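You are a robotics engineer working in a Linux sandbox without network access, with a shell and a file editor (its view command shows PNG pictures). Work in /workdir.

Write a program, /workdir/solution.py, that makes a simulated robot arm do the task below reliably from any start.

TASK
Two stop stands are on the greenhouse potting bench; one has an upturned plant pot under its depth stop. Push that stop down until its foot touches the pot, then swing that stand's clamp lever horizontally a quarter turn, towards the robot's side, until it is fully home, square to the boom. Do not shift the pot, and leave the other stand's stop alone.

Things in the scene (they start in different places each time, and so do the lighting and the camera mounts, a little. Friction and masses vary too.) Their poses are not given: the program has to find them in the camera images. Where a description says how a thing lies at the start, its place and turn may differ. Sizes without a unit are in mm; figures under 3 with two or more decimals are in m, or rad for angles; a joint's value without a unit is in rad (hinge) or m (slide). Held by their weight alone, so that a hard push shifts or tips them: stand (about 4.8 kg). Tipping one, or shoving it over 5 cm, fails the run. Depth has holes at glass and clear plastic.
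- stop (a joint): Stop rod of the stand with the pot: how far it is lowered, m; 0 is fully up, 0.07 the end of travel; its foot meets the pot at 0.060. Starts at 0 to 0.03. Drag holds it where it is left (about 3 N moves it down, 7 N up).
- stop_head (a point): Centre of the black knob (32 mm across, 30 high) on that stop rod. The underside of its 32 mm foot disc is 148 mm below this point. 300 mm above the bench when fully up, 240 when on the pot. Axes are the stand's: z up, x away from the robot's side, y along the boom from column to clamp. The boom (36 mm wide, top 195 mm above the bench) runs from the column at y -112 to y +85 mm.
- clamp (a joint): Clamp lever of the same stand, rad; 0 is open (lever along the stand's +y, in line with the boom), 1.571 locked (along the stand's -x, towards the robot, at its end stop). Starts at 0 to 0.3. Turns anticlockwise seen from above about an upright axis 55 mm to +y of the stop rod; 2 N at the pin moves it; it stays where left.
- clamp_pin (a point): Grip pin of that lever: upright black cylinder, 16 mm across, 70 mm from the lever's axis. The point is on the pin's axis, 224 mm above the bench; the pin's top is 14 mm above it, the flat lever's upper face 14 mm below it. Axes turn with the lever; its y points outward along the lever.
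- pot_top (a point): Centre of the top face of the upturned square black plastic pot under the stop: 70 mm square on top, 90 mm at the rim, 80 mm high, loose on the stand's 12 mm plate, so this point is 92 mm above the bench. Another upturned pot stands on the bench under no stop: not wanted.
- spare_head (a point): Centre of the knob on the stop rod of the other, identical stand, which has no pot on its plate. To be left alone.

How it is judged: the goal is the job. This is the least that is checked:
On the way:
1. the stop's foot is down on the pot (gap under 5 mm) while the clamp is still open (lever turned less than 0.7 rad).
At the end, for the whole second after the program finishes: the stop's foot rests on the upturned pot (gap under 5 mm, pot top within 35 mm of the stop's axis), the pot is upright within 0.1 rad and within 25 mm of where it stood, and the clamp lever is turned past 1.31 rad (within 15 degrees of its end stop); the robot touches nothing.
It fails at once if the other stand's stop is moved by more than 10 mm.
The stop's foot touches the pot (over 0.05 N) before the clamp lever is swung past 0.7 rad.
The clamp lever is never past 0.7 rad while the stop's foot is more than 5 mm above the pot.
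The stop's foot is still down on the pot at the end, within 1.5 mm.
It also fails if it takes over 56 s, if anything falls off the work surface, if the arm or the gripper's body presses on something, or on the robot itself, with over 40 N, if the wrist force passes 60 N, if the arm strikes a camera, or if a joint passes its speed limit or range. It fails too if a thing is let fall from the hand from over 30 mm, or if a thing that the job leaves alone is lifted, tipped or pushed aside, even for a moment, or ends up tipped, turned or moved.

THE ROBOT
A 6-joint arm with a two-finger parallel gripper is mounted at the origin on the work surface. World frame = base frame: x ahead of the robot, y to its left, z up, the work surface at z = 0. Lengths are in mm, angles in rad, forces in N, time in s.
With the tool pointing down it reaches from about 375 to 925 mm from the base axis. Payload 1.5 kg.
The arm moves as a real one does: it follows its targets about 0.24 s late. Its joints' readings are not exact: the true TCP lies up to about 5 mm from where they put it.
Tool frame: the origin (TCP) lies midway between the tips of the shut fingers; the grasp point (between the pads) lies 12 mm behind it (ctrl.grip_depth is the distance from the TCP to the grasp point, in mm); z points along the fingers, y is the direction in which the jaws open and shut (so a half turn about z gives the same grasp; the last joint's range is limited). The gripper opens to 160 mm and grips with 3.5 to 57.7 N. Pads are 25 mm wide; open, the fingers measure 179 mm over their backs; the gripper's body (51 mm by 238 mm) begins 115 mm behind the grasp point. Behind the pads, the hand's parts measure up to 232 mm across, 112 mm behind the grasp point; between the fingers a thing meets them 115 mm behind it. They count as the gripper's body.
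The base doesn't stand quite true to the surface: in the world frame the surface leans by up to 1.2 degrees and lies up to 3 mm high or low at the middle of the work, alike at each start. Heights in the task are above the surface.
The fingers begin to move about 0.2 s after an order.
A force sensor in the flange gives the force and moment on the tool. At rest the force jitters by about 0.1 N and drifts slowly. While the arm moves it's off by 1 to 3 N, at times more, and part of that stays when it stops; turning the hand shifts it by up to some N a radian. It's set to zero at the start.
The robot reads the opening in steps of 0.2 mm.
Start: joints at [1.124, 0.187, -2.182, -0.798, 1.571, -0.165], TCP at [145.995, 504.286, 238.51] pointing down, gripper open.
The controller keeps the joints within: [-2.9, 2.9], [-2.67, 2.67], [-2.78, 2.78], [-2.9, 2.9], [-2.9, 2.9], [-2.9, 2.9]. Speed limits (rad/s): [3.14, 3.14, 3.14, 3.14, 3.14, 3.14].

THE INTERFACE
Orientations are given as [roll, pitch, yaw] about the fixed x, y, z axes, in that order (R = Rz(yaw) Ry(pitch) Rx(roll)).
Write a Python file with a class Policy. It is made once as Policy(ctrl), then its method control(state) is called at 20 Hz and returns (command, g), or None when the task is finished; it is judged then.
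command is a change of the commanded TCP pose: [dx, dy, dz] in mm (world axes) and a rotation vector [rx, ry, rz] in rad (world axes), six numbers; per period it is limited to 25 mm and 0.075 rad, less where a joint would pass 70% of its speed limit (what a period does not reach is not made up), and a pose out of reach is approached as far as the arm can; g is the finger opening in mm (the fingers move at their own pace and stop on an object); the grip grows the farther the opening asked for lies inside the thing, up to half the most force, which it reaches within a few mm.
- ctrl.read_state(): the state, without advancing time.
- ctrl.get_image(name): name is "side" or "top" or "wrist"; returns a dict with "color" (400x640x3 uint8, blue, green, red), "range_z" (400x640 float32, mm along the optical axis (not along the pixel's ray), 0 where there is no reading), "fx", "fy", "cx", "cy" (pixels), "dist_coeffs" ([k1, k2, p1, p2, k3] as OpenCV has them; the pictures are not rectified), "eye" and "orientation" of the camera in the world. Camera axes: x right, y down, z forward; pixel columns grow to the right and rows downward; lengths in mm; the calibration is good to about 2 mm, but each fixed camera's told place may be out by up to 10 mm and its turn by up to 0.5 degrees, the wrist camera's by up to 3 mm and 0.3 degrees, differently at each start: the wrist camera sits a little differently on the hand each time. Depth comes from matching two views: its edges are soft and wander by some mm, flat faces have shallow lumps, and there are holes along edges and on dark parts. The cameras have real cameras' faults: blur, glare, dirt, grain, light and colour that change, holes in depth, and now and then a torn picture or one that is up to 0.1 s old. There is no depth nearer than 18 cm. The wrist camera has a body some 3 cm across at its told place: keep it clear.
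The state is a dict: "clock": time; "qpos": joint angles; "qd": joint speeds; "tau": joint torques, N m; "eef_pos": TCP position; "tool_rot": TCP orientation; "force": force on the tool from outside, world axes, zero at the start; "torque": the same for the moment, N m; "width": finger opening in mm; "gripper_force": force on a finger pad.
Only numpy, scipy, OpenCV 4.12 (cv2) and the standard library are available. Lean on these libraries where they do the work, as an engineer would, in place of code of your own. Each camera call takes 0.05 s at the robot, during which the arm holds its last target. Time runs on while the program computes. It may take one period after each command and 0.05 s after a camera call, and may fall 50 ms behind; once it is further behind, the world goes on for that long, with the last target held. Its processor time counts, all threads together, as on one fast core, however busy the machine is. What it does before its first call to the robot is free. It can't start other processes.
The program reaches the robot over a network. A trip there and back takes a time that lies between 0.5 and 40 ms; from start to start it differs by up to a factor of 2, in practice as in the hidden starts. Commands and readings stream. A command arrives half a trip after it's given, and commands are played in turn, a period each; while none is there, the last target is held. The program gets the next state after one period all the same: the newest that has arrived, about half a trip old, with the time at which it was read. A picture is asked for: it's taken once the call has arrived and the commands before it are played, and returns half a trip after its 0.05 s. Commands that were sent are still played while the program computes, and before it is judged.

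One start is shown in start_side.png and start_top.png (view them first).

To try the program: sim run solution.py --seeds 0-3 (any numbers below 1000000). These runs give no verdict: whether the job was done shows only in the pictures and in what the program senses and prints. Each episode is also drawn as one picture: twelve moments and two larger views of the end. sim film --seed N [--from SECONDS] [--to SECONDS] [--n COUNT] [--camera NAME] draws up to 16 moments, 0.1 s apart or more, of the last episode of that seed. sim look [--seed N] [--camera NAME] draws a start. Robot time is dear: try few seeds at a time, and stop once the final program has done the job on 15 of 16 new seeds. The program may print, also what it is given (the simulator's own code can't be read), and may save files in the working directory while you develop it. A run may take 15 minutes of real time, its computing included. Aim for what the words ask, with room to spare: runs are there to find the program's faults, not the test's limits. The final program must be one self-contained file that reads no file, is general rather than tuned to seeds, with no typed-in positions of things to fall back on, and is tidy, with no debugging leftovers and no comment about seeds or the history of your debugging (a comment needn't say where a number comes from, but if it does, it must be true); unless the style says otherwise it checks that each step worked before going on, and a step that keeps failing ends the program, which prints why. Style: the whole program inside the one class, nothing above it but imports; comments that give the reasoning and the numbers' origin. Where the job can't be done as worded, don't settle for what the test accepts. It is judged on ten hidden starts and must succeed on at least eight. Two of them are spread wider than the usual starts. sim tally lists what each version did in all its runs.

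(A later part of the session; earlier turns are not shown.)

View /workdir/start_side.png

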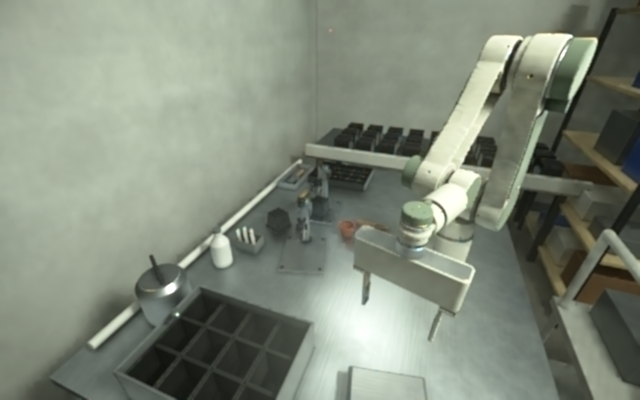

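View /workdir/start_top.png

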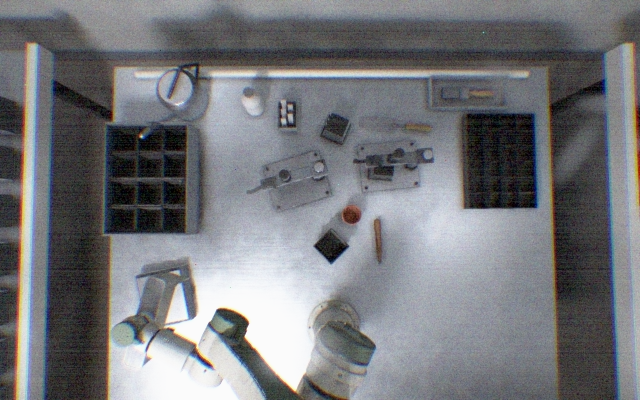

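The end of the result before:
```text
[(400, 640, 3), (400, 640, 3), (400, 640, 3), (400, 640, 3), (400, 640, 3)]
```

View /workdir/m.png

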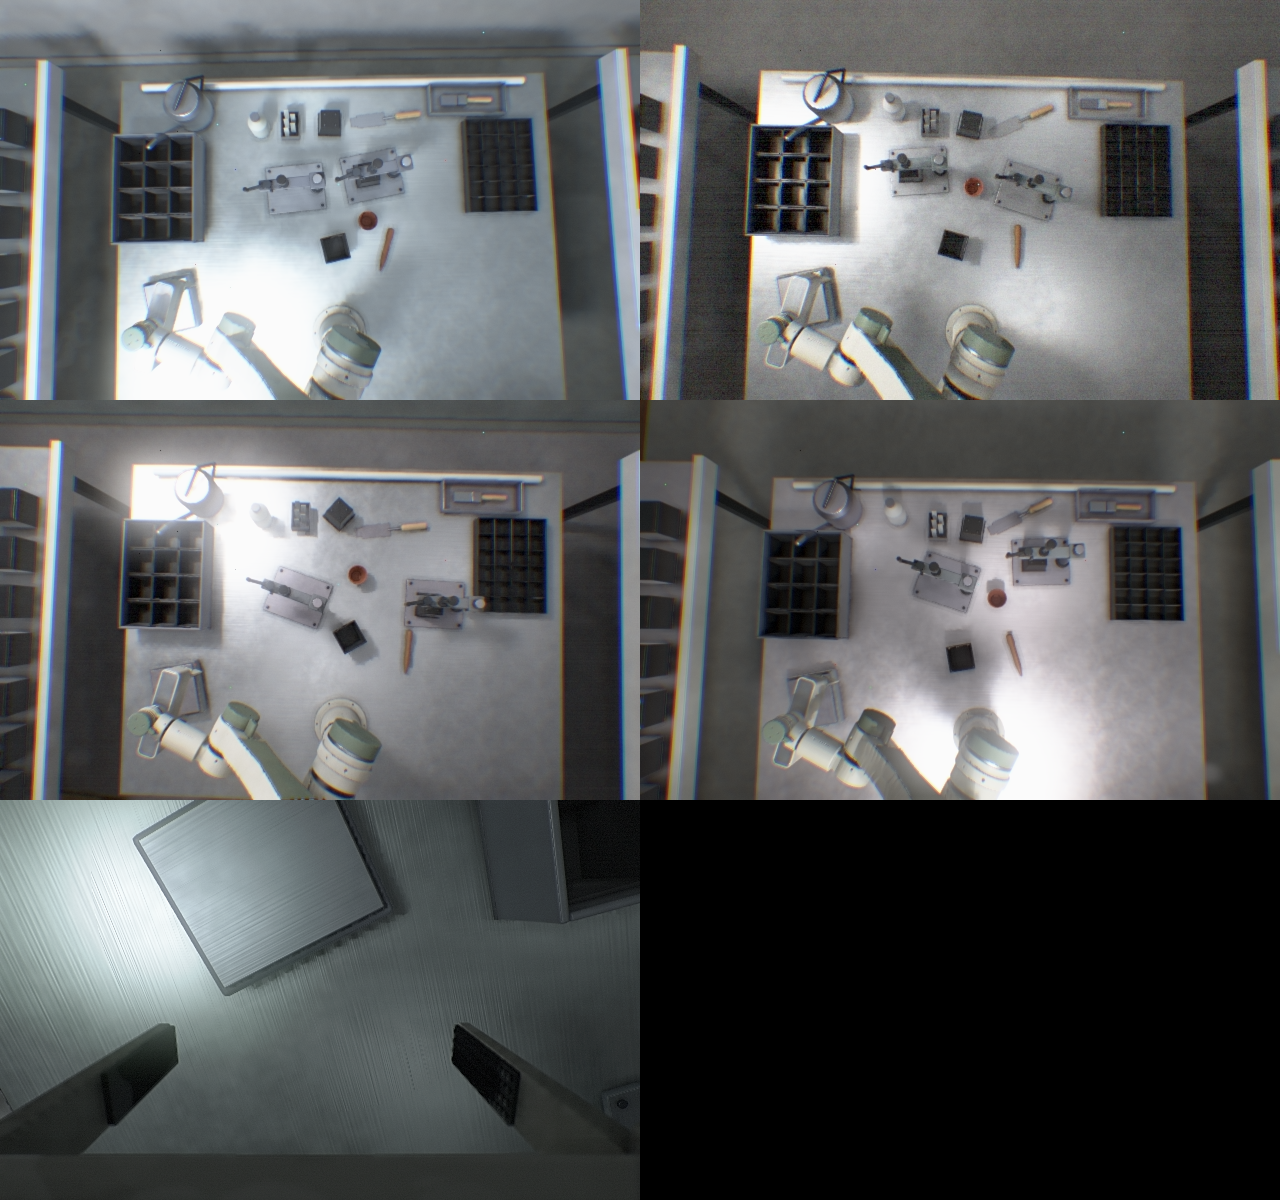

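```bash
cd /workdir; mkdir -p d; cat > g0.py <<'E'
import numpy as np, pickle, time
from scipy.spatial.transform import Rotation as Rot
class Policy:
    def __init__(s,c):
        s.c=c; s.g=s.run(); s.L=[]
    def snap(s,n):
        im=s.c.get_image(n); st=s.c.read_state(); s.L.append((n,im,st))
        print(n,{k:v for k,v in im.items() if k not in('color','range_z')}, st['eef_pos'],st['tool_rot'],st['qpos'])
    def move(s,p,R,g=160):
        p=np.array(p,float); dp=p-s.p; dr=(R*s.R.inv()).as_rotvec()
        n=int(max(np.linalg.norm(dp)/12,np.linalg.norm(dr)/0.04,4))
        u=np.diff((1-np.cos(np.linspace(0,np.pi,n+1)))/2)
        for k in u: yield np.r_[dp*k,dr*k],g
        s.p,s.R=p,R
        for k in range(12): yield np.zeros(6),g
    def run(s):
        st=s.st; print(st, s.c.grip_depth); s.p=np.array(st['eef_pos']); s.R=Rot.from_euler('xyz',st['tool_rot'])
        for n in('top','top','top','side','wrist'): s.snap(n)
        im=s.L[-1][1]; e=s.R.inv().apply(np.array(im['eye'])-s.p); print('eye in tool',e,(s.R.inv()*Rot.from_euler('xyz',im['orientation'])).as_matrix())
        yaw=0 if e[0]>0 else np.pi
        R=Rot.from_euler('xyz',[np.pi,0,yaw])
        yield from s.move(s.p+[0,0,160],s.R)
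        for y in (150,0,-150,-300):
            yield from s.move([500,y,390],R); s.snap('wrist')
        pickle.dump(s.L,open('d/a%d.pk'%time.time_ns(),'wb'))
    def control(s,st):
        s.st=st; return next(s.g,None)
E
sim run g0.py --seeds 1; ls d
```

```text
seed 1: ran (9.33 s)
  peaks (forces smoothed over 0.04 s; joint_speed as a share of its limit): {'wrist_N': 2.04, 'joint_speed': 0.34}
  printed:
    {'clock': 0.0, 'qpos': array([ 1.1237902 ,  0.1870703 , -2.18949904, -0.79197196,  1.57084313,
           -0.16519792]), 'qd': array([-0.00090855,  0.00123534, -0.00488891,  0.00035331,  0.00405438,
            0.0032105 ]), 'tau': array([-1.02437629e-01, -3.53431997e+01,  1.92336256e+01, -4.96292773e+00,
            3.45325253e-03,  6.53467286e-03]), 'eef_pos': array([143.51529171, 499.12839805, 233.80795147]), 'tool_rot': array([-3.1392768 ,  0.01360546,  1.28900355]), 'force': array([0., 0., 0.]), 'torque': array([0.00696306, 0.00464177, 0.00262376]), 'gripper_force': 0.0, 'width': 160.024} 11.5
    top {'fx': 361.7583333333334, 'fy': 361.30833333333334, 'cx': 316.23333333333335, 'cy': 201.14999999999998, 'dist_coeffs': array([-0.05518,  0.06231, -0.00017,  0.00153, -0.02112]), 'eye': array([ 388.84847513,   57.5080706 , 1392.20810595]), 'orientation': array([-3.0717089 ,  0.02309291, -1.59114987])} [143.47808175 499.07892695 233.75006707] [-3.13923272  0.01376351  1.28902114] [ 1.12380459  0.18709409 -2.18957456 -0.79190813  1.57086057 -0.16520076]
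    top {'fx': 361.7583333333334, 'fy': 361.30833333333334, 'cx': 316.23333333333335, 'cy': 201.14999999999998, 'dist_coeffs': array([-0.05518,  0.06231, -0.00017,  0.00153, -0.02112]), 'eye': array([ 388.84847513,   57.5080706 , 1392.20810595]), 'orientation': array([-3.0717089 ,  0.02309291, -1.59114987])} [143.50265902 499.11031814 233.78857234] [-3.13926356  0.01366174  1.28901074] [ 1.12379515  0.18707578 -2.18952495 -0.79194565  1.5708469  -0.16520003]
    top {'fx': 361.7583333333334, 'fy': 361.30833333333334, 'cx': 316.23333333333335, 'cy': 201.14999999999998, 'dist_coeffs': array([-0.05518,  0.06231, -0.00017,  0.00153, -0.02112]), 'eye': array([ 388.84847513,   57.5080706 , 1392.20810595]), 'orientation': array([-3.0717089 ,  0.02309291, -1.59114987])} [143.50748005 499.11495114 233.82605494] [-3.13927995  0.01358852  1.28900574] [ 1.12379278  0.18699895 -2.18953133 -0.79195013  1.57084281 -0.16519757]
    side {'fx': 291.4111111111111, 'fy': 291.23333333333335, 'cx': 320.6222222222222, 'cy': 203.5888888888889, 'dist_coeffs': array([0., 0., 0., 0., 0.]), 'eye': array([ 145.09006081, 1009.48522914,  827.96758096]), 'orientation': array([-2.11262521,  0.02424205, -2.81491123])} [143.49382339 499.11802582 233.85002423] [-3.13926704  0.01354676  1.28902542] [ 1.12380891  0.18693967 -2.18954124 -0.79193983  1.57086237 -0.16520122]
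    wrist {'fx': 361.425, 'fy': 361.0166666666667, 'cx': 322.44166666666666, 'cy': 199.58333333333331, 'dist_coeffs': array([-5.458e-02,  6.029e-02,  8.000e-05,  9.400e-04, -1.958e-02]), 'eye': array([167.28255858, 566.89295252, 431.35844505]), 'orientation': array([ 2.90625274,  0.00309611, -0.28093959])} [143.51272073 499.1200109  233.86582185] [-3.1392973   0.01351541  1.2890074 ] [ 1.12379058  0.18691849 -2.18953274 -0.79194604  1.57083767 -0.1652016 ]
    eye in tool [  69.00665411    3.52628071 -198.51640325] [[ 8.95228469e-04 -9.75516488e-01 -2.19924486e-01]
     [ 9.99999304e-01  1.04229201e-03 -5.52667869e-04]
     [ 7.68362154e-04 -2.19923838e-01  9.75516742e-01]]
    wrist {'fx': 361.425, 'fy': 361.0166666666667, 'cx': 322.44166666666666, 'cy': 199.58333333333331, 'dist_coeffs': array([-5.458e-02,  6.029e-02,  8.000e-05,  9.400e-04, -1.958e-02]), 'eye': array([568.42249337, 152.59124482, 594.18550207]), 'orientation': array([ 2.93347693e+00, -1.59942461e-03, -1.56882470e+00])} [502.20369361 155.48519687 394.75577069] [ 3.13924641e+00 -1.36498332e-02  8.23242343e-04] [ 0.13750661 -0.02885163 -1.88088002 -0.29443494  1.56661212  0.13667176]
    wrist {'fx': 361.425, 'fy': 361.0166666666667, 'cx': 322.44166666666666, 'cy': 199.58333333333331, 'dist_coeffs': array([-5.458e-02,  6.029e-02,  8.000e-05,  9.400e-04, -1.958e-02]), 'eye': array([568.895732  ,   3.16783728, 594.21818404]), 'orientation': array([ 2.93374668e+00, -1.50772985e-03, -1.56869020e+00])} [502.594192     5.98144651 394.77207516] [ 3.13934409e+00 -1.38672196e-02  1.17513272e-03] [-0.16072084 -0.08651518 -1.93468496 -0.29142177  1.57081234 -0.16188027]
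    wrist {'fx': 361.425, 'fy': 361.0166666666667, 'cx': 322.44166666666666, 'cy': 199.58333333333331, 'dist_coeffs': array([-5.458e-02,  6.029e-02,  8.000e-05,  9.400e-04, -1.958e-02]), 'eye': array([ 568.81832157, -146.68743211,  594.10479558]), 'orientation': array([ 2.93331947e+00, -1.38713845e-03, -1.56859468e+00])} [ 502.49126172 -143.87112189  394.70759577] [ 3.13944471e+00 -1.35431450e-02  1.24663792e-03] [-0.44688248 -0.03708634 -1.88886489 -0.29411885  1.57472827 -0.44808875]
    wrist {'fx': 361.425, 'fy': 361.0166666666667, 'cx': 322.44166666666666, 'cy': 199.58333333333331, 'dist_coeffs': array([-5.458e-02,  6.029e-02,  8.000e-05,  9.400e-04, -1.958e-02]), 'eye': array([ 568.99984909, -296.62139852,  594.43926088]), 'orientation': array([ 2.93395543e+00, -1.80465867e-03, -1.56860977e+00])} [ 502.7394567  -293.89009354  394.9378592 ] [ 3.13912134e+00 -1.40529675e-02  1.20888067e-03] [-0.68111608  0.10531849 -1.73896486 -0.28595229  1.57773985 -0.68226432]
seed 1 drawn, picture: /workdir/pics/film_1_1.png
1 run
a1799214404054113637.pk
```

```bash
cd /workdir; cat > u.py <<'E'
import numpy as np,cv2,pickle,glob
from scipy.spatial.transform import Rotation as Rot
def cloud(im):
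    K=np.array([[im['fx'],0,im['cx']],[0,im['fy'],im['cy']],[0,0,1]])
    uv=np.stack(np.meshgrid(np.arange(640.),np.arange(400.)),-1).reshape(-1,1,2)
    n=cv2.undistortPoints(uv,K,np.array(im['dist_coeffs'])).reshape(400,640,2)
    r=np.dstack([n,np.ones((400,640))])@Rot.from_euler('xyz',im['orientation']).as_matrix().T
    P=r*im['range_z'][...,None]+im['eye']; P[im['range_z']<=0]=np.nan
    return P
def hm(z,lo=-10,hi=320):
    c=cv2.applyColorMap(np.clip((np.nan_to_num(z)-lo)/(hi-lo)*255,0,255).astype('u1'),cv2.COLORMAP_TURBO); c[np.isnan(z)]=0; return c
E
python3 -c "
from u import *
L=pickle.load(open(glob.glob('d/a*')[0],'rb'))
rows=[np.hstack([im['color'],hm(cloud(im)[...,2])]) for n,im,st in L[5:8]]
im=L[0][1]; f=lambda a:cv2.resize(a[100:260,210:466],(640,400),interpolation=0)
rows.append(np.hstack([f(im['color']),f(hm(cloud(im)[...,2]))]))
cv2.imwrite('m.png',np.vstack(rows))"
```

View /workdir/m.png

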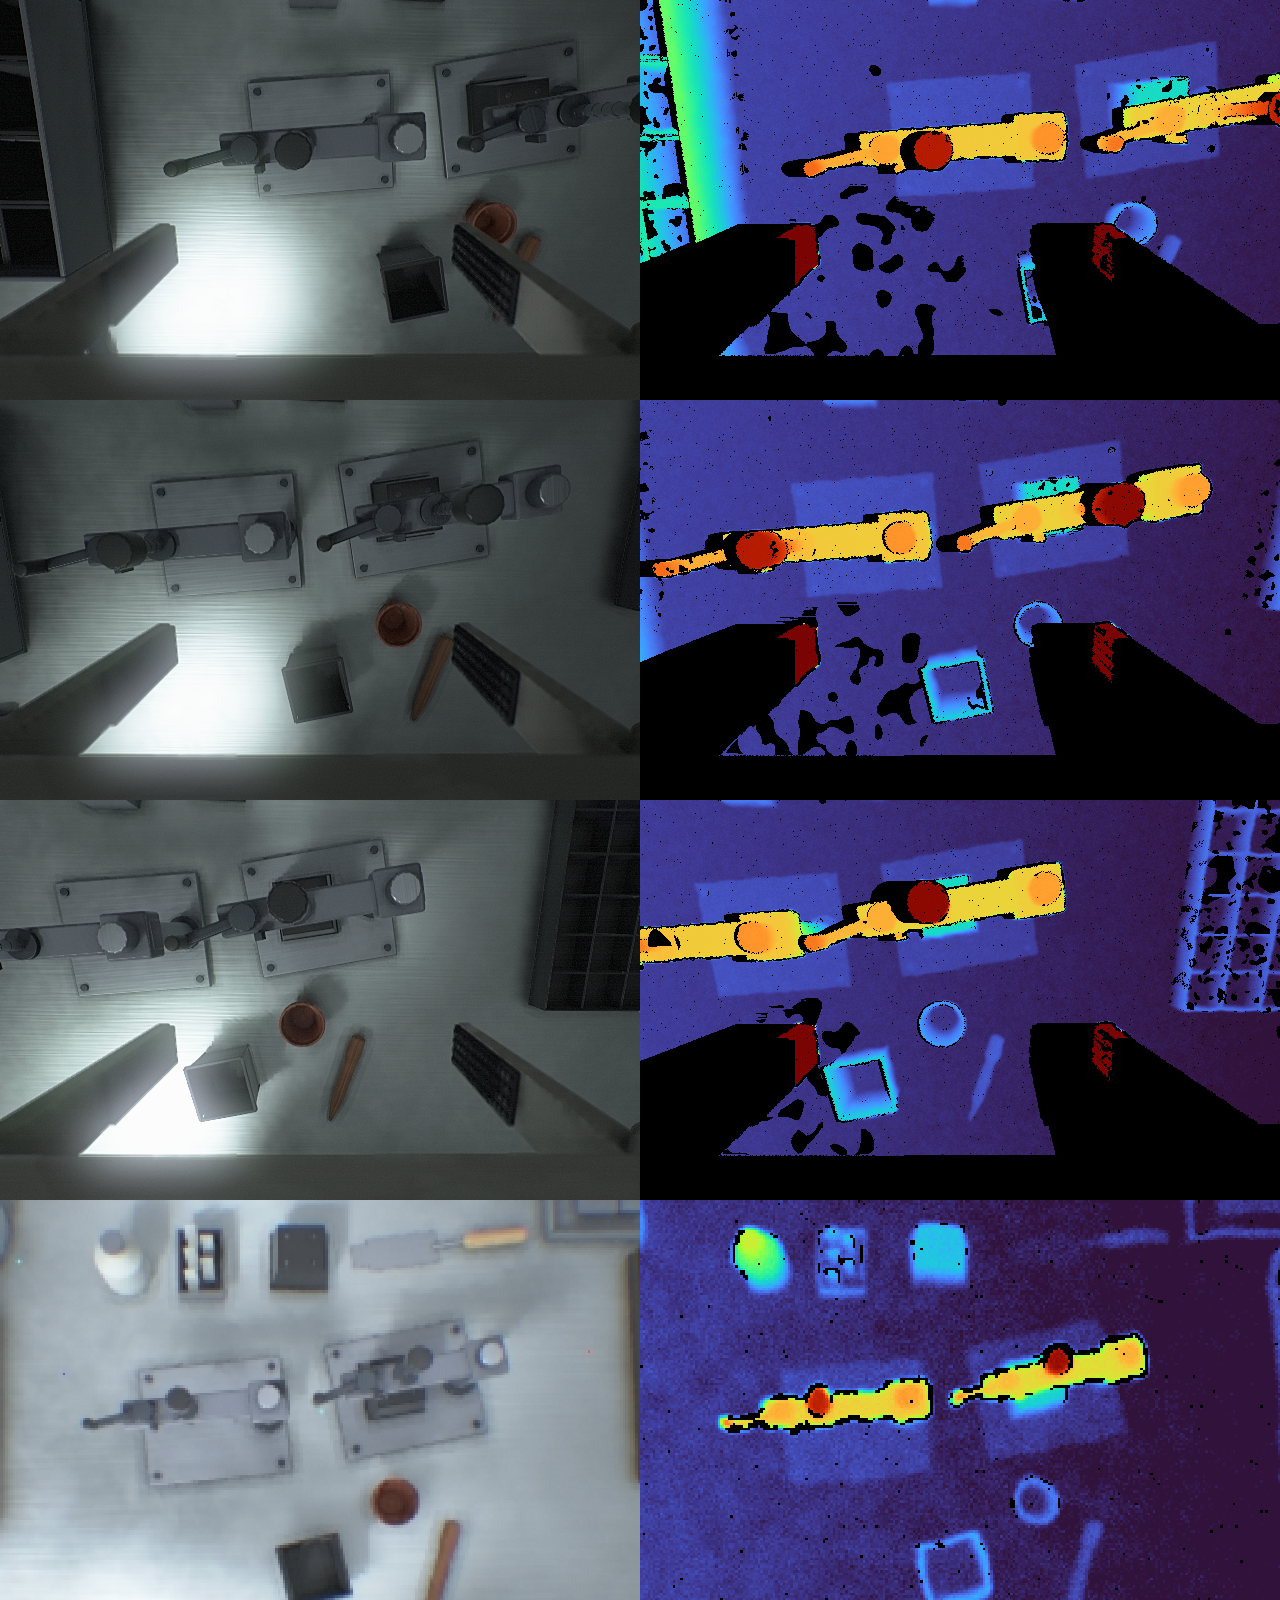

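```bash
cd /workdir; cat > g1.py <<'E'
import pickle,time
class Policy:
    def __init__(s,c): s.c=c
    def control(s,st):
        pickle.dump([s.c.get_image('top') for i in range(3)],open('d/t%d.pk'%time.time_ns(),'wb'))
E
sim run g1.py --seeds 2-13 | tail -3
python3 -c "
from u import *
L=pickle.load(open(glob.glob('d/a*')[0],'rb'))
rows=[]
for i,c in((5,(570,150)),(7,(600,-90))):
    im=L[i][1];P=cloud(im).reshape(-1,3);P=P[~np.isnan(P[:,2])]
    A=np.c_[P[:,:2],np.ones(len(P))];m=abs(P[:,2])<25
    for t in(8,4,3,2): k=np.linalg.lstsq(A[m],P[m,2],rcond=None)[0];h=P[:,2]-A@k;m=abs(h)<t
    print(k,h[m].std()); H,e=np.histogram(h,np.arange(4,330,2));print([(int(a+1),int(b)) for a,b in zip(e,H) if b>70])
    o=np.full((440,1280),np.nan);s=np.argsort(h);s=s[h[s]<340]
    r=(220-(P[s,0]-c[0])*3).astype(int);q=(640-(P[s,1]-c[1])*3).astype(int);ok=(r>=0)&(r<438)&(q>=0)&(q<1278)
    for a in range(3):
      for b in range(3): o[r[ok]+a,q[ok]+b]=np.fmax(o[r[ok]+a,q[ok]+b],h[s][ok])
    rows.append(hm(o,170,250))
rows.append(cv2.convertScaleAbs(cv2.resize(L[7][1]['color'][30:180,130:450],None,fx=4,fy=4,interpolation=2),alpha=2))
cv2.imwrite('m.png',np.vstack(rows))
T=[]
for f in sorted(glob.glob('d/t*')):
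    im=pickle.load(open(f,'rb'))[0];T.append(cv2.resize(hm(cloud(im)[...,2])[60:300,120:540],None,fx=1.3,fy=1.3,interpolation=0))
cv2.imwrite('m2.png',np.vstack([np.hstack(T[i:i+3]) for i in range(0,12,3)]))
"
```

View /workdir/m.png

View /workdir/m2.png

```text
seed 13: ran (1.48 s)
  peaks (forces smoothed over 0.04 s; joint_speed as a share of its limit): {'wrist_N': 0.13, 'joint_speed': 0.0}
12 run
[1.34404477e-03 1.97089807e-02 2.12509206e+00] 0.9576130881544873
[(5, 961), (7, 779), (9, 1710), (11, 8596), (13, 7913), (15, 1316), (17, 547), (19, 510), (21, 616), (23, 648), (25, 620), (27, 575), (29, 486), (31, 483), (33, 478), (35, 443), (37, 498), (39, 462), (41, 476), (43, 478), (45, 506), (47, 468), (49, 523), (51, 470), (53, 504), (55, 531), (57, 438), (59, 370), (61, 357), (63, 370), (65, 366), (67, 365), (69, 376), (71, 412), (73, 415), (75, 379), (77, 421), (79, 500), (81, 465), (83, 368), (85, 402), (87, 501), (89, 839), (91, 831), (93, 632), (95, 266), (97, 265), (99, 265), (101, 263), (103, 261), (105, 273), (107, 281), (109, 267), (111, 263), (113, 287), (115, 309), (117, 386), (119, 842), (121, 500), (189, 106), (191, 164), (193, 569), (195, 2700), (197, 1046), (199, 857), (201, 664), (203, 284), (205, 144), (207, 192), (209, 485), (211, 592), (213, 279), (215, 898), (217, 293), (221, 84), (223, 121), (225, 522), (227, 166), (235, 73), (237, 143), (239, 153), (287, 87), (289, 587), (291, 482)]
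[6.90426874e-05 1.82575749e-02 2.70116099e+00] 0.971801247427277
[(5, 2473), (7, 1325), (9, 1952), (11, 8844), (13, 8275), (15, 1842), (17, 998), (19, 869), (21, 951), (23, 976), (25, 890), (27, 871), (29, 797), (31, 868), (33, 912), (35, 992), (37, 912), (39, 516), (41, 444), (43, 374), (45, 200), (47, 164), (49, 173), (51, 172), (53, 191), (55, 189), (57, 135), (59, 125), (61, 105), (63, 89), (65, 103), (67, 103), (69, 101), (71, 121), (73, 121), (75, 142), (77, 181), (79, 253), (81, 286), (91, 231), (93, 196), (183, 73), (185, 78), (187, 93), (189, 105), (191, 150), (193, 646), (195, 3255), (197, 1292), (199, 1503), (201, 749), (203, 240), (205, 127), (207, 108), (209, 281), (211, 342), (213, 166), (215, 475), (217, 198), (219, 79), (221, 86), (223, 207), (225, 1060), (227, 284), (237, 81), (239, 78), (311, 77), (313, 926), (315, 226)]
```

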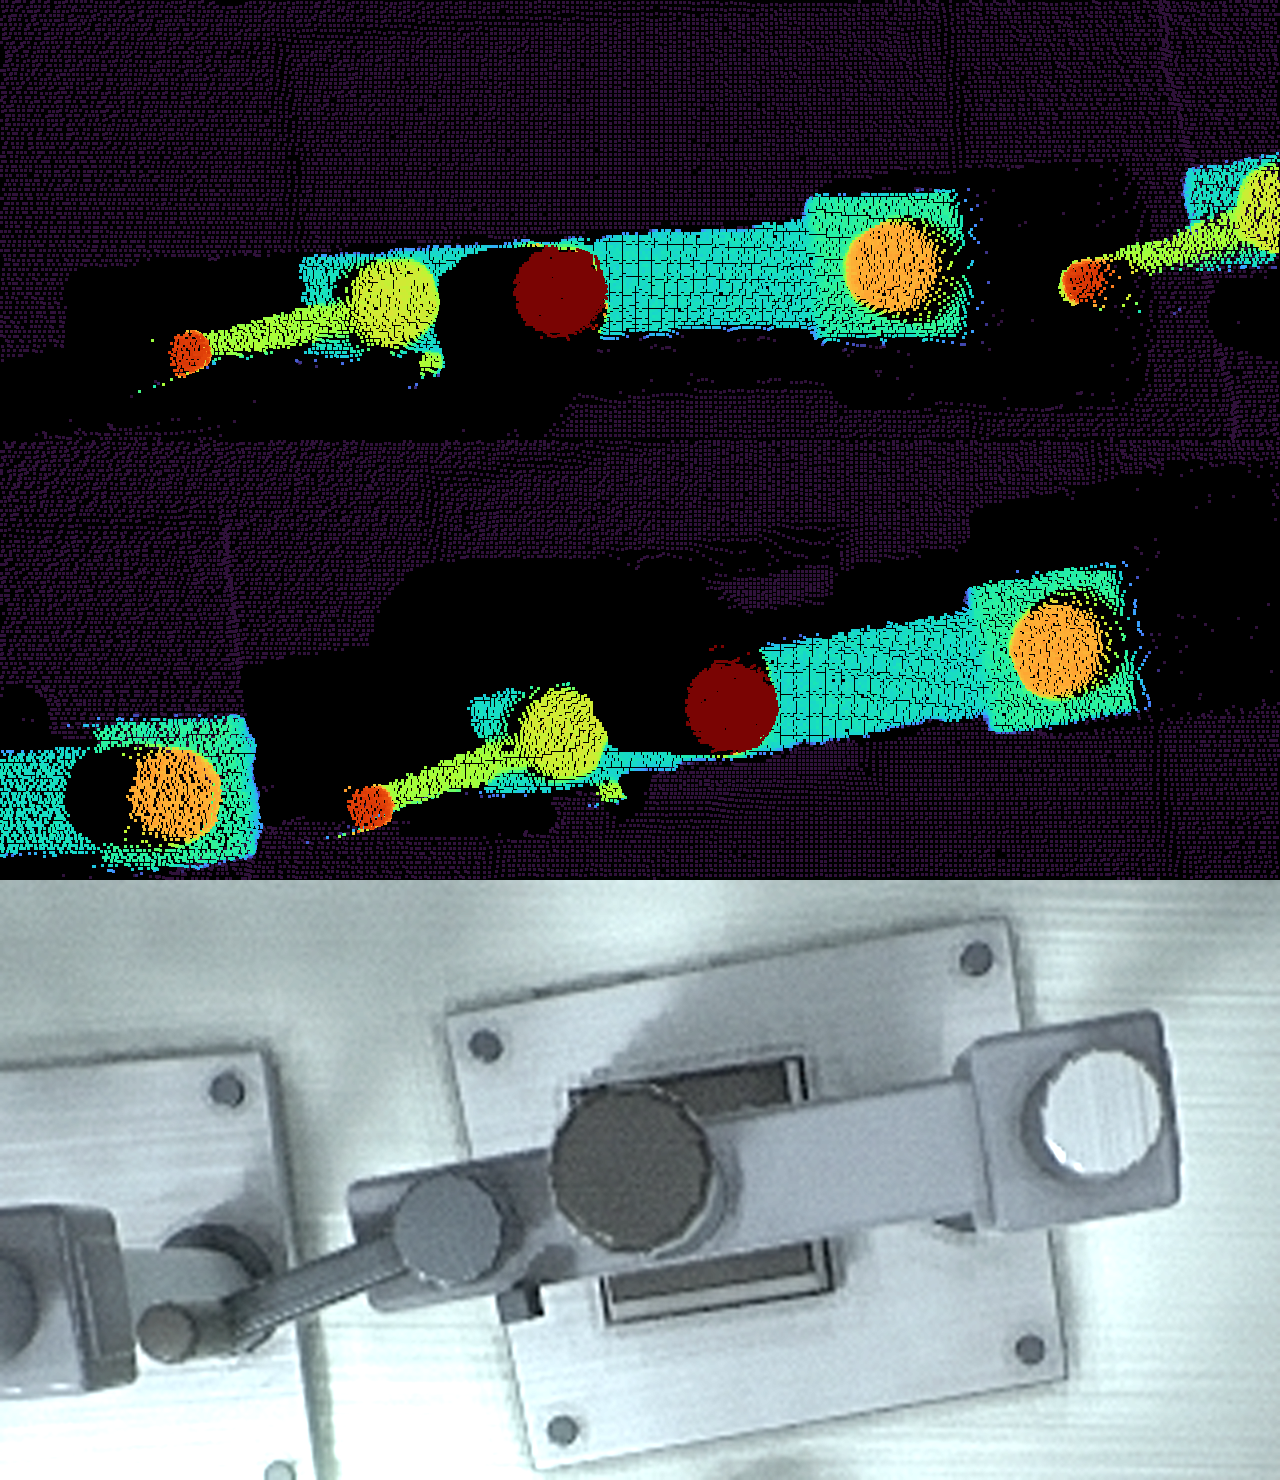

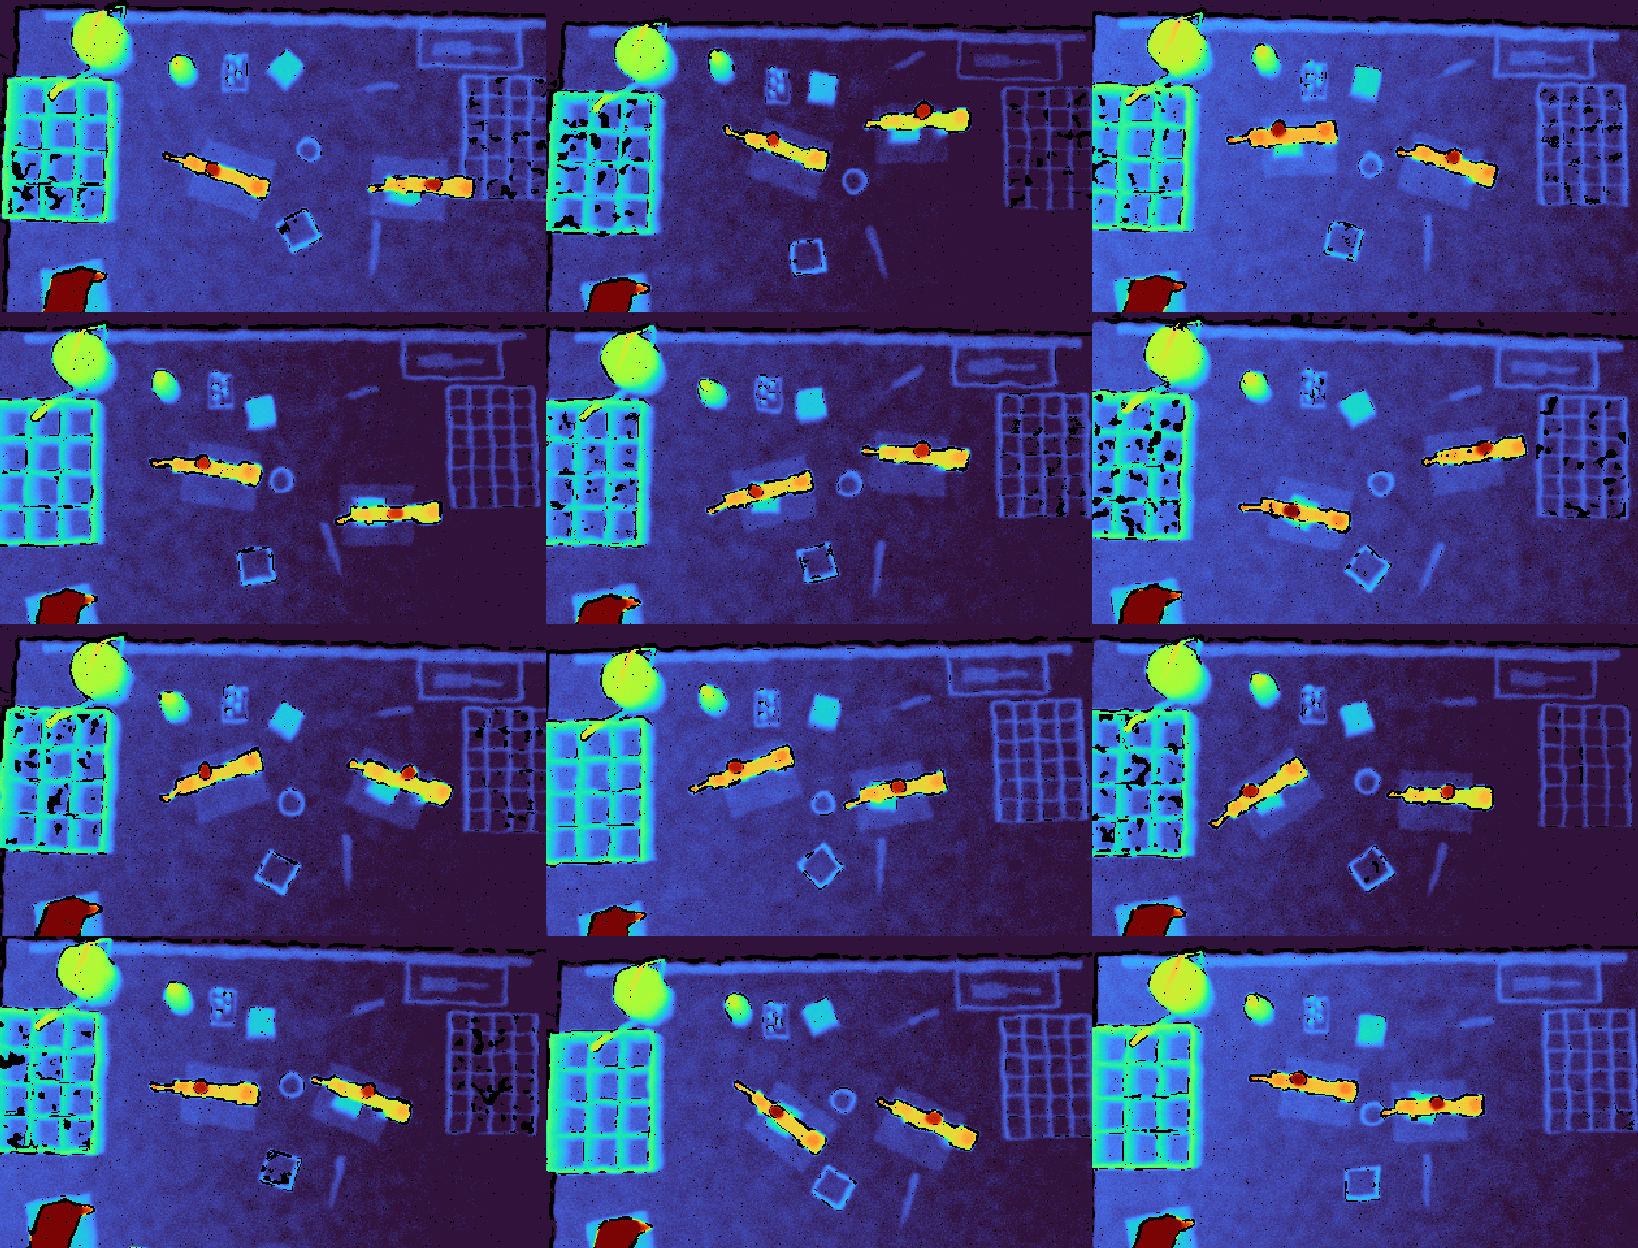

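```bash
cd /workdir; cat > solution.py <<'E'
import cv2
import numpy as np
from scipy.optimize import least_squares
from scipy.spatial.transform import Rotation


class Policy:
    """Lower the depth stop that has a pot under it, then swing its clamp lever home.

    The top camera finds both stands roughly; the wrist camera confirms the pot and
    measures the stand. Shut fingertips press the knob down. The half-open jaws then
    carry the lever's pin round like a fork: nothing is gripped, so an error of a few
    mm lets the pin slide on the pad instead of dragging the stand. Both strokes end
    on force and are then checked with the wrist camera.

    Units are mm, rad, N and s. A stand's pose is [x, y, yaw, lever angle], with x, y
    on the stop rod. "Heights" are above the bench, "z" is in the world frame.
    Steps that take time are generators which yield one command per period.
    """

    # From the task's description.
    PERIOD = 0.05
    BOOM_TOP = 195.0
    POT_TOP = 92.0
    KNOB_DOWN = 255.0    # knob's top with the foot on the pot: centre 240 + half of 30
    KNOB_UP = 315.0      # the same, fully up
    LEVER_TOP = 210.0
    PIN_TOP = 238.0
    PIN_RADIUS = 8.0
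    LEVER_AXIS = np.array([0.0, 55.0])
    LEVER_LENGTH = 70.0
    COLUMN_Y = -112.0
    HOME = np.pi / 2

    # Measured in wrist depth pictures of the stands.
    COLUMN_TOP = 225.0
    HUB_TOP = 215.0

    # Chosen.
    TRAVEL_Z = 365.0     # 40 mm over a raised knob even where the bench lies 10 mm high
    MIN_REACH = 400.0    # 25 mm outside the arm's inner limit
    FORK = 34.0          # 9 mm on each side of the pin; the camera may be out by about 5
    CREEP = 2.0          # mm/s; the arm's 0.24 s lag then overruns a contact by 0.5 mm
    TRIES = 3
    DEADLINE = 52.0      # leaves time to back away within the 56 s allowed

    def __init__(self, ctrl):
        self.ctrl = ctrl
        self.state = None
        self.opening = 0.0
        self.pixel_rays = {}
        self.steps = self.run()

    def control(self, state):
        self.state = state
        return next(self.steps, None)

    # ------------------------------------------------------------------ the job

    def run(self):
        try:
            for command in self.job():
                yield command
                if self.state["clock"] > self.DEADLINE:
                    raise RuntimeError("out of time")
        except RuntimeError as reason:
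            print(f"Giving up: {reason}")
            yield from self.rise()

    def job(self):
        candidates = self.find_stands()
        yield from self.rise()
        stand = yield from self.choose_stand(candidates)
        stand, knob_z = yield from self.lower_stop(stand)
        stand = yield from self.lock_clamp(stand, knob_z)
        print(f"Done: knob top {stand['knob']:.1f} mm above the bench, "
              f"lever at {stand['pose'][3]:.2f} rad")

    def choose_stand(self, candidates):
        """Nothing is touched until the wrist camera has seen the pot from close by."""
        for pose in candidates:
            stand = yield from self.inspect(pose)
            if stand and stand["pot"] > 0.5:
                return stand
        raise RuntimeError("found no stand with a pot under its stop")

    def lower_stop(self, stand):
        """Returns the stand as seen afterwards and the TCP's z on the seated knob."""
        for _ in range(self.TRIES):
            knob_z = yield from self.press_knob(stand)
            stand = yield from self.reinspect(stand)
            if knob_z is not None and self.stop_is_down(stand):
                return stand, knob_z
            print(f"Stop not seated: knob top seen at {stand['knob']:.1f} mm")
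        raise RuntimeError("the stop does not come to rest on the pot")

    def lock_clamp(self, stand, knob_z):
        for _ in range(self.TRIES):
            felt_stop = yield from self.swing_lever(stand["pose"], knob_z)
            stand = yield from self.reinspect(stand)
            if not self.stop_is_down(stand):
                raise RuntimeError("the stop came off the pot during clamping")
            # 0.07 rad is 5 mm at the pin, about as far as depth edges wander.
            if felt_stop and stand["pose"][3] > self.HOME - 0.07:
                return stand
            print(f"Lever not confirmed home: seen at {stand['pose'][3]:.2f} rad")
        raise RuntimeError("the lever does not go home")

    def stop_is_down(self, stand):
        # Half-way to the end of travel, 10 mm lower, where it would rest without a pot.
        return abs(stand["knob"] - self.KNOB_DOWN) < 5.0

    def press_knob(self, stand):
        """One press; returns the TCP's z where the stop turned solid, or None."""
        xy, yaw, bench = stand["pose"][:2], stand["pose"][2], stand["bench_z"]
        down = np.array([0.0, 0.0, -1.0])
        self.opening = 0.0
        yield from self.move([*xy, self.TRAVEL_Z], yaw)
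        yield from self.move([*xy, bench + stand["knob"] + 12.0], yaw)
        start = self.position()
        # Friction varies, so "blocked" is well over the 3 N of drag.
        seated = yield from self.push_to_stop(
            lambda s: (start + s * down, yaw, down),
            length=start[2] - (bench + self.KNOB_DOWN), blocked=12.0, seating=5.0)
        knob_z = self.position()[2]
        yield from self.rise()
        return knob_z if seated else None

    def swing_lever(self, pose, knob_z):
        """One swing; returns whether the end stop was felt."""
        axis = self.to_world(pose, self.LEVER_AXIS)
        # The seated knob is a touched height reference, free of camera error. The tips
        # pass 8 mm over the flat lever, which leaves 20 mm of pin against the pad.
        z = knob_z - self.KNOB_DOWN + self.LEVER_TOP + 8.0
        slack = self.FORK / 2 - self.PIN_RADIUS
        # The hand turns with the lever, its x along it, so that the pad stays square to
        # the push. Of the two ways round, take the one that centres the last joint.
        neutral_yaw = self.yaw() + self.state["qpos"][5]
        turn = min((-np.pi / 2, np.pi / 2),
                   key=lambda t: abs(pose[2] + self.HOME / 2 + t - neutral_yaw))

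        def arc(s):
            """Straight on until the trailing pad meets the pin, then round the axis."""
            angle = pose[2] + pose[3] + max(s - slack, 0.0) / self.LEVER_LENGTH
            outward = np.array([-np.sin(angle), np.cos(angle), 0.0])
            ahead = np.array([-np.cos(angle), -np.sin(angle), 0.0])
            point = np.r_[axis, z] + self.LEVER_LENGTH * outward + min(s, slack) * ahead
            return point, angle + turn, ahead

        start, yaw, _ = arc(0.0)
        self.opening = self.FORK
        yield from self.move([*start[:2], self.TRAVEL_Z], yaw)
        # The last 30 mm begin 10 mm over the pin and are watched in case a tip lands on it.
        down = np.array([0.0, 0.0, -1.0])
        yield from self.move(start - 30.0 * down, yaw)
        above = self.position()
        landed = yield from self.follow(lambda s: (above + s * down, yaw, down),
                                        self.eased(above[2] - z, 1.2), limit=6.0)
        felt_stop = False
        if not landed:
            yield from self.settle()
            # The stand weighs 47 N and the pin is 224 mm up, so side loads stay small.
            length = slack + max(self.HOME - pose[3], 0.0) * self.LEVER_LENGTH
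            felt_stop = yield from self.push_to_stop(arc, length, blocked=9.0, seating=3.0)
            # Centre the pin in the fork, so that the pad does not rub it on the way up.
            yield from self.move(self.position() - slack * arc(length)[2], self.yaw())
        yield from self.rise()
        return felt_stop

    # ------------------------------------------------------------------ motion

    def position(self):
        return np.array(self.state["eef_pos"], float)

    def yaw(self):
        """The hand's yaw, unwrapped: pointing down it is close to joint 1 minus joint 6."""
        nominal = self.state["qpos"][0] - self.state["qpos"][5]
        return np.unwrap([nominal, self.state["tool_rot"][2]])[1]

    def eased(self, length, seconds):
        """Stations from 0 to length, one per period, starting and ending at rest."""
        phase = np.linspace(0.0, np.pi, int(seconds / self.PERIOD) + 2)
        return length * (1.0 - np.cos(phase)) / 2

    def settle(self):
        """Wait out the arm's lag (0.3 s), then until it is still, for 1 s at most."""
        for tick in range(20):
            if tick >= 6 and np.abs(self.state["qd"]).max() < 0.015:
                return
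            yield np.zeros(6), self.opening

    def rise(self):
        yield from self.move([*self.position()[:2], self.TRAVEL_Z], self.yaw())

    def move(self, goal, yaw):
        """Free move, tool down. It curves round the base, to stay within reach."""
        ends = np.array([self.position(), goal])
        polar = np.c_[np.hypot(*ends.T[:2]), np.arctan2(ends[:, 1], ends[:, 0]), ends[:, 2]]
        upright = Rotation.from_euler("xyz", [np.pi, 0.0, self.yaw()])
        lean = (upright * Rotation.from_euler("xyz", self.state["tool_rot"]).inv()).as_rotvec()
        turn = yaw - self.yaw()
        # Means of 220 mm/s and 0.85 rad/s peak below the 25 mm and 0.075 rad per period.
        seconds = max(np.linalg.norm(ends[1] - ends[0]) / 220.0, abs(turn) / 0.85, 0.4)
        shares = self.eased(1.0, seconds)
        radius, bearing, z = (polar[0] + np.outer(shares, polar[1] - polar[0])).T
        points = np.c_[radius * np.cos(bearing), radius * np.sin(bearing), z]
        for step, done, share in zip(np.diff(points, axis=0), shares, np.diff(shares)):
            spin = Rotation.from_euler("z", turn * done).apply(lean) + [0.0, 0.0, turn]
            yield np.r_[step, spin * share], self.opening
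        yield from self.settle()

    def follow(self, path, stations, limit):
        """Follow path(s) -> (point, yaw, direction); True if resistance rose by limit.

        The force sensor's offset changes with every move, so it is taken anew each time.
        """
        forces = []
        for _ in range(3):
            yield np.zeros(6), self.opening
            forces.append(self.state["force"])
        offset = np.mean(forces, axis=0)
        last_point, last_yaw, _ = path(stations[0])
        for s in stations[1:]:
            point, yaw, direction = path(s)
            yield np.r_[point - last_point, 0.0, 0.0, yaw - last_yaw], self.opening
            last_point, last_yaw = point, yaw
            if (offset - self.state["force"]) @ direction > limit:
                return True
        return False

    def push_to_stop(self, path, length, blocked, seating):
        """Push towards a hard stop expected at s = length; True if it is felt near there.

        Briskly up to 7 mm short of it (camera error plus a margin), then at a creep,
        where the force reading is clean, until the force has risen by `seating`.
        """
        near = max(length - 7.0, 0.0)
        if (yield from self.follow(path, self.eased(near, near / 35.0), blocked)):
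            return False
        yield from self.settle()
        stations = np.arange(near, length + 10.0, self.CREEP * self.PERIOD)
        felt = yield from self.follow(path, stations, seating)
        return felt

    # ------------------------------------------------------------------ perception

    @staticmethod
    def turned(points, angle):
        c, s = np.cos(angle), np.sin(angle)
        return np.asarray(points) @ np.array([[c, s], [-s, c]])

    def to_world(self, pose, points):
        return pose[:2] + self.turned(points, pose[2])

    def to_stand(self, pose, points):
        return self.turned(points - pose[:2], -pose[2])

    def scan(self, camera):
        """Returns points [x, y, height], the eye likewise, and the bench's plane."""
        # The median of three pictures outvotes a torn one and fills passing holes.
        frames = [self.ctrl.get_image(camera) for _ in range(3)]
        stack = np.sort([f["range_z"].ravel() for f in frames], axis=0)
        depth = np.where(stack[1] > 0, stack[1], stack[2])
        frame = frames[-1]
        if camera not in self.pixel_rays:
            rows, columns = np.indices(frame["range_z"].shape, dtype=np.float32)
            matrix = np.array([[frame["fx"], 0, frame["cx"]],
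                               [0, frame["fy"], frame["cy"]], [0, 0, 1]])
            rays = cv2.undistortPoints(np.dstack([columns, rows]).reshape(-1, 1, 2),
                                       matrix, np.asarray(frame["dist_coeffs"]))
            self.pixel_rays[camera] = np.c_[rays[:, 0], np.ones(len(rays))]
        points = (self.pixel_rays[camera] * depth[:, None])[depth > 0]
        eye = np.array(frame["eye"], float)
        points = Rotation.from_euler("xyz", frame["orientation"]).apply(points) + eye
        # Keep what lies ahead of the base, out to just beyond the arm's reach.
        points = points[(points[:, 0] > 250.0) & (np.hypot(*points.T[:2]) < 1000.0)]

        # The bench leans a little: fit it in narrowing bands, which sheds the clutter.
        sample = points[::11]
        design = np.c_[sample[:, :2], np.ones(len(sample))]
        plane = np.zeros(3)
        for band in (30.0, 12.0, 7.0, 4.0, 3.0):
            on_bench = np.abs(sample[:, 2] - design @ plane) < band
            plane = np.linalg.lstsq(design[on_bench], sample[on_bench, 2], rcond=None)[0]
        points[:, 2] -= points[:, :2] @ plane[:2] + plane[2]
        eye[2] -= eye[:2] @ plane[:2] + plane[2]
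        return points, eye, plane

    def find_stands(self):
        """Rough poses from the top camera, the one likelier to have the pot first."""
        for _ in range(self.TRIES):
            points, eye, _ = self.scan("top")
            poses = self.match_booms(points)
            if len(poses) == 2:
                break
        if not poses:
            raise RuntimeError("the top camera shows no stand")
        return sorted(poses, key=lambda pose: -self.pot_share(points, eye, pose))

    def match_booms(self, points):
        """Match a stand's outline to a plan of everything at about the boom's height."""
        cell, half = 4.0, 250    # a top-camera pixel covers 3.3 mm there; the plan is 2 m wide
        high = points[(points[:, 2] > self.BOOM_TOP - 20) & (points[:, 2] < self.KNOB_UP + 15)]
        plan = np.zeros((half + 1, 2 * half + 1), np.float32)
        plan[tuple((np.rint(high[:, :2] / cell).astype(int) + [0, half]).T)] = 1.0

        offsets = np.moveaxis(np.mgrid[-42:43, -42:43], 0, -1) * cell
        yaws = np.arange(-1.4, 1.41, 0.05)    # a stand's x points away from the robot's side
        scores = []
        for yaw in yaws:
            x, y = np.moveaxis(self.turned(offsets, -yaw), -1, 0)
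            # The boom and the block round the column, 50 mm square in the depth pictures.
            solid = (abs(x) < 18) & (y > self.COLUMN_Y) & (y < 85)
            solid |= (abs(x) < 25) & (abs(y - self.COLUMN_Y) < 25)
            # Free space beside and behind them keeps bulky things from matching.
            free = (abs(x) < 45) & (y > self.COLUMN_Y - 45) & (y < 85) & ~solid
            scores.append(cv2.filter2D(plan, -1, (1.0 * solid - free) / solid.sum(),
                                       borderType=cv2.BORDER_CONSTANT))
        scores = np.array(scores)
        best = scores.max(axis=0)
        poses = []
        for _ in range(2):
            _, score, _, (j, i) = cv2.minMaxLoc(best)
            if score > 0.35:
                yaw = yaws[scores[:, i, j].argmax()]
                poses.append(np.array([i * cell, (j - half) * cell, yaw, 0.0]))
                cv2.circle(best, (j, i), int(150 / cell), 0.0, -1)    # about a plate's width
        return poses

    def pot_share(self, points, eye, pose):
        """Of the sight lines through the pot's place, the share that end on a pot.

        The others reach the plate. Lines that end on the boom or the stop say nothing.
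        """
        low = points[points[:, 2] < self.POT_TOP + 12]
        along = (0.75 * self.POT_TOP - eye[2]) / (low[:, 2] - eye[2])
        crossing = eye[:2] + (low[:, :2] - eye[:2]) * along[:, None]
        heights = low[np.linalg.norm(crossing - pose[:2], axis=1) < 38.0, 2]
        return (np.sum(heights > 35.0) + 1) / (len(heights) + 2)

    def inspect(self, pose):
        """Measure a stand with the wrist camera; None if no view shows it well."""
        # From between knob and hub, on the robot's side of the boom, the knob hides
        # neither hub nor column, and the pot shows. Other views dodge glare and holes.
        for view in ([-30.0, 30.0], [-5.0, 55.0], [-45.0, 10.0]):
            # The camera's told place is 69 mm along the tool's x from the TCP.
            xy = self.to_world(pose, np.subtract(view, [69.0, 0.0]))
            xy *= max(1.0, self.MIN_REACH / np.linalg.norm(xy))
            yield from self.move([*xy, self.TRAVEL_Z], pose[2])
            stand = self.measure_stand(pose)
            yield np.zeros(6), self.opening    # brings a fresh state after the computing
            if stand:
                return stand
        return None

    def reinspect(self, before):
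        stand = yield from self.inspect(before["pose"])
        if not stand:
            raise RuntimeError("the wrist camera no longer makes out the stand")
        return stand

    def face_distances(self, pose, groups):
        """Signed distances of six groups of xy points to the six top faces' outlines.

        In order: boom, column, hub, knob, lever, pin. The column's and hub's radii and
        the lever's width were measured in depth pictures; the other sizes are given.
        """
        boom, column, hub, knob, lever, pin = (self.to_stand(pose, g) for g in groups)
        lever, pin = (self.turned(g - self.LEVER_AXIS, -pose[3]) for g in (lever, pin))

        def disc(xy, y, radius):
            return np.hypot(xy[:, 0], xy[:, 1] - y) - radius

        def bar(xy, y_from, y_to, half_width):
            return np.max([abs(xy[:, 0]) - half_width, y_from - xy[:, 1], xy[:, 1] - y_to], 0)

        return [bar(boom, self.COLUMN_Y, 85.0, 18.0), disc(column, self.COLUMN_Y, 16.0),
                disc(hub, self.LEVER_AXIS[1], 15.0), disc(knob, 0.0, 16.0),
                bar(lever, 0.0, self.LEVER_LENGTH, 7.0),
                disc(pin, self.LEVER_LENGTH, self.PIN_RADIUS)]

    def measure_stand(self, guess):
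        """Fit the stand's flat top faces to one wrist scan; None if too little is seen."""
        points, eye, plane = self.scan("wrist")
        near = np.linalg.norm(points[:, :2] - guess[:2], axis=1) < 170.0
        top = points[near & (points[:, 2] > self.BOOM_TOP - 12)
                     & (points[:, 2] < self.KNOB_UP + 15)]
        xy = top[:, :2]

        # Heights are referred to the boom: it is nearer than the bench, and well seen.
        x, y = self.to_stand(guess, xy).T
        on_boom = (abs(x) < 30) & (abs(y + 45) < 30) & (top[:, 2] < self.BOOM_TOP + 12)
        on_knob = (np.hypot(x, y) < 45) & (top[:, 2] > self.PIN_TOP + 3)
        if min(on_boom.sum(), on_knob.sum()) < 40:
            return None
        bias = np.median(top[on_boom, 2]) - self.BOOM_TOP
        height = top[:, 2] - bias
        knob = np.median(height[on_knob])
        pose = np.r_[np.median(xy[on_knob], axis=0), guess[2], 0.0]

        # First lever angle: whatever stands above the boom in the ring the lever sweeps.
        x, y = (self.to_stand(pose, xy) - self.LEVER_AXIS).T
        angle, radius = np.arctan2(-x, y), np.hypot(x, y)
        on_lever = ((height > self.LEVER_TOP - 4) & (radius > 32) & (radius < 78)
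                    & (angle > -0.4) & (angle < self.HOME + 0.4))
        if on_lever.sum() < 40:
            return None
        pose[3] = np.median(angle[on_lever])

        # Only points in a face's outer 3 mm or beyond it pull on the fit, so holes in the
        # dark faces shift it little, where they would shift a centroid.
        levels = [self.BOOM_TOP, self.COLUMN_TOP, self.HUB_TOP, knob, self.LEVER_TOP, self.PIN_TOP]
        layers = [xy[abs(height - level) < 2.5] for level in levels]
        for gate in (10.0, 3.0):
            faces = [g[d < gate] for g, d in zip(layers, self.face_distances(pose, layers))]
            pose = least_squares(
                lambda p: np.maximum(np.concatenate(self.face_distances(p, faces)) + 3.0, 0.0),
                pose, x_scale=[1.0, 1.0, 0.01, 0.01], loss="soft_l1", max_nfev=20).x
        # A true fit has the boom, and the lever or its pin, inside their outlines.
        if len(faces[0]) < 500 or len(faces[4]) + len(faces[5]) < 40:
            return None
        return {"pose": pose, "knob": knob, "pot": self.pot_share(points, eye, pose),
                "bench_z": plane @ [*pose[:2], 1.0] + bias}
E
cat > off.py <<'E'
from u import *
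import time,itertools
from solution import Policy
np.set_printoptions(precision=3,suppress=True)
class C:
    def __init__(s,L): s.i=itertools.cycle(L)
    def get_image(s,n): return next(s.i)
mm=cv2.minMaxLoc
def f(a):
    r=mm(a);print('%.2f'%r[1],end=' ');return r
cv2.minMaxLoc=f
for fn in sorted(glob.glob('d/t*')):
    p=Policy(C(pickle.load(open(fn,'rb'))));t=time.process_time();S=p.find_stands();t=time.process_time()-t;P,e,pl=p.scan('top')
    print([(s[:3],round(p.pot_share(P,e,s),2)) for s in S],pl,round(t,2))
L=pickle.load(open(glob.glob('d/a*')[0],'rb'))
S=Policy(C([l[1] for l in L[:3]])).find_stands();print(S)
for i in(5,6,7,8):
    for s in S: t=time.process_time();print(i,Policy(C([L[i][1]])).measure_stand(s),time.process_time()-t)
E
OMP_NUM_THREADS=1 python3 off.py
```

```text
0.79 0.72 [(array([ 468., -328.,    0.]), np.float64(0.94)), (array([492. , 192. ,  -0.3]), np.float64(0.31))] [-0.     0.013  7.314] 0.7
0.79 0.72 [(array([ 656., -196.,    0.]), np.float64(0.99)), (array([584. , 160. ,  -0.3]), np.float64(0.18))] [ 0.001  0.021 -8.04 ] 0.65
0.83 0.76 [(array([608. , 240. ,   0.1]), np.float64(0.99)), (array([ 552. , -180. ,   -0.3]), np.float64(0.08))] [0.004 0.02  9.715] 0.64
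0.79 0.72 [(array([ 420., -260.,    0.]), np.float64(0.93)), (array([544.  , 196.  ,  -0.15]), np.float64(0.09))] [-0.     0.02  -3.606] 0.71
0.83 0.76 [(array([492.  , 172.  ,   0.25]), np.float64(0.99)), (array([ 596. , -216. ,   -0.1]), np.float64(0.15))] [ 0.002  0.015 -2.57 ] 0.67
0.79 0.73 [(array([432.  , 184.  ,  -0.15]), np.float64(0.98)), (array([ 592. , -260. ,    0.2]), np.float64(0.14))] [-0.     0.017  8.514] 0.66
0.78 0.74 [(array([ 564. , -268. ,   -0.3]), np.float64(0.99)), (array([560.  , 208.  ,   0.35]), np.float64(0.13))] [ 0.008  0.018 -5.447] 0.66
0.76 0.74 [(array([ 532.  , -160.  ,    0.15]), np.float64(0.98)), (array([588.  , 232.  ,   0.35]), np.float64(0.14))] [0.002 0.018 2.395] 0.65
0.77 0.77 [(array([516.  , 304.  ,   0.55]), np.float64(0.99)), (array([ 512.  , -160.  ,   -0.05]), np.float64(0.26))] [ 0.004  0.023 -7.267] 0.66
0.79 0.76 [(array([ 532.  , -200.  ,   -0.35]), np.float64(0.99)), (array([532. , 200. ,  -0.1]), np.float64(0.21))] [-0.001  0.026  0.955] 0.71
0.82 0.77 [(array([488.  , 148.  ,  -0.65]), np.float64(0.99)), (array([ 472.  , -228.  ,   -0.45]), np.float64(0.12))] [-0.003  0.017  3.022] 0.73
0.76 0.74 [(array([ 520., -124.,    0.]), np.float64(0.94)), (array([584.  , 200.  ,  -0.15]), np.float64(0.21))] [0.01  0.023 3.348] 0.75
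0.80 0.75 [array([ 576. , -100. ,    0.2,    0. ]), array([536. , 192. ,   0.1,   0. ])]
5 {'pose': array([ 584.088, -116.257,    0.178,    0.183]), 'knob': np.float64(264.7512965596486), 'pot': np.float64(0.9844660194174757), 'bench_z': np.float64(1.4449927125469986)} 0.10709199999999974
5 {'pose': array([546.863, 177.786,   0.07 ,   0.175]), 'knob': np.float64(289.67643014915814), 'pot': np.float64(0.027944111776447105), 'bench_z': np.float64(6.517331049551807)} 0.1209878100000008
6 {'pose': array([ 584.923, -120.24 ,    0.177,    0.162]), 'knob': np.float64(306.9147513894306), 'pot': np.float64(0.8663101604278075), 'bench_z': np.float64(6.6736776830436)} 0.14285335900000007
6 {'pose': array([547.573, 176.482,   0.069,   0.188]), 'knob': np.float64(288.7898400697601), 'pot': np.float64(0.05295315682281059), 'bench_z': np.float64(6.768029678168421)} 0.1288084240000007
7 {'pose': array([ 584.817, -118.851,    0.174,    0.177]), 'knob': np.float64(313.00451195805147), 'pot': np.float64(0.8766816143497758), 'bench_z': np.float64(0.8673411594389857)} 0.12581433100000083
7 None 0.07523544499999879
8 {'pose': array([ 585.136, -120.392,    0.18 ,    0.16 ]), 'knob': np.float64(311.88245605544546), 'pot': np.float64(0.9479015918958031), 'bench_z': np.float64(1.1559925832341933)} 0.11284498200000037
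8 None 0.07291964900000103
```

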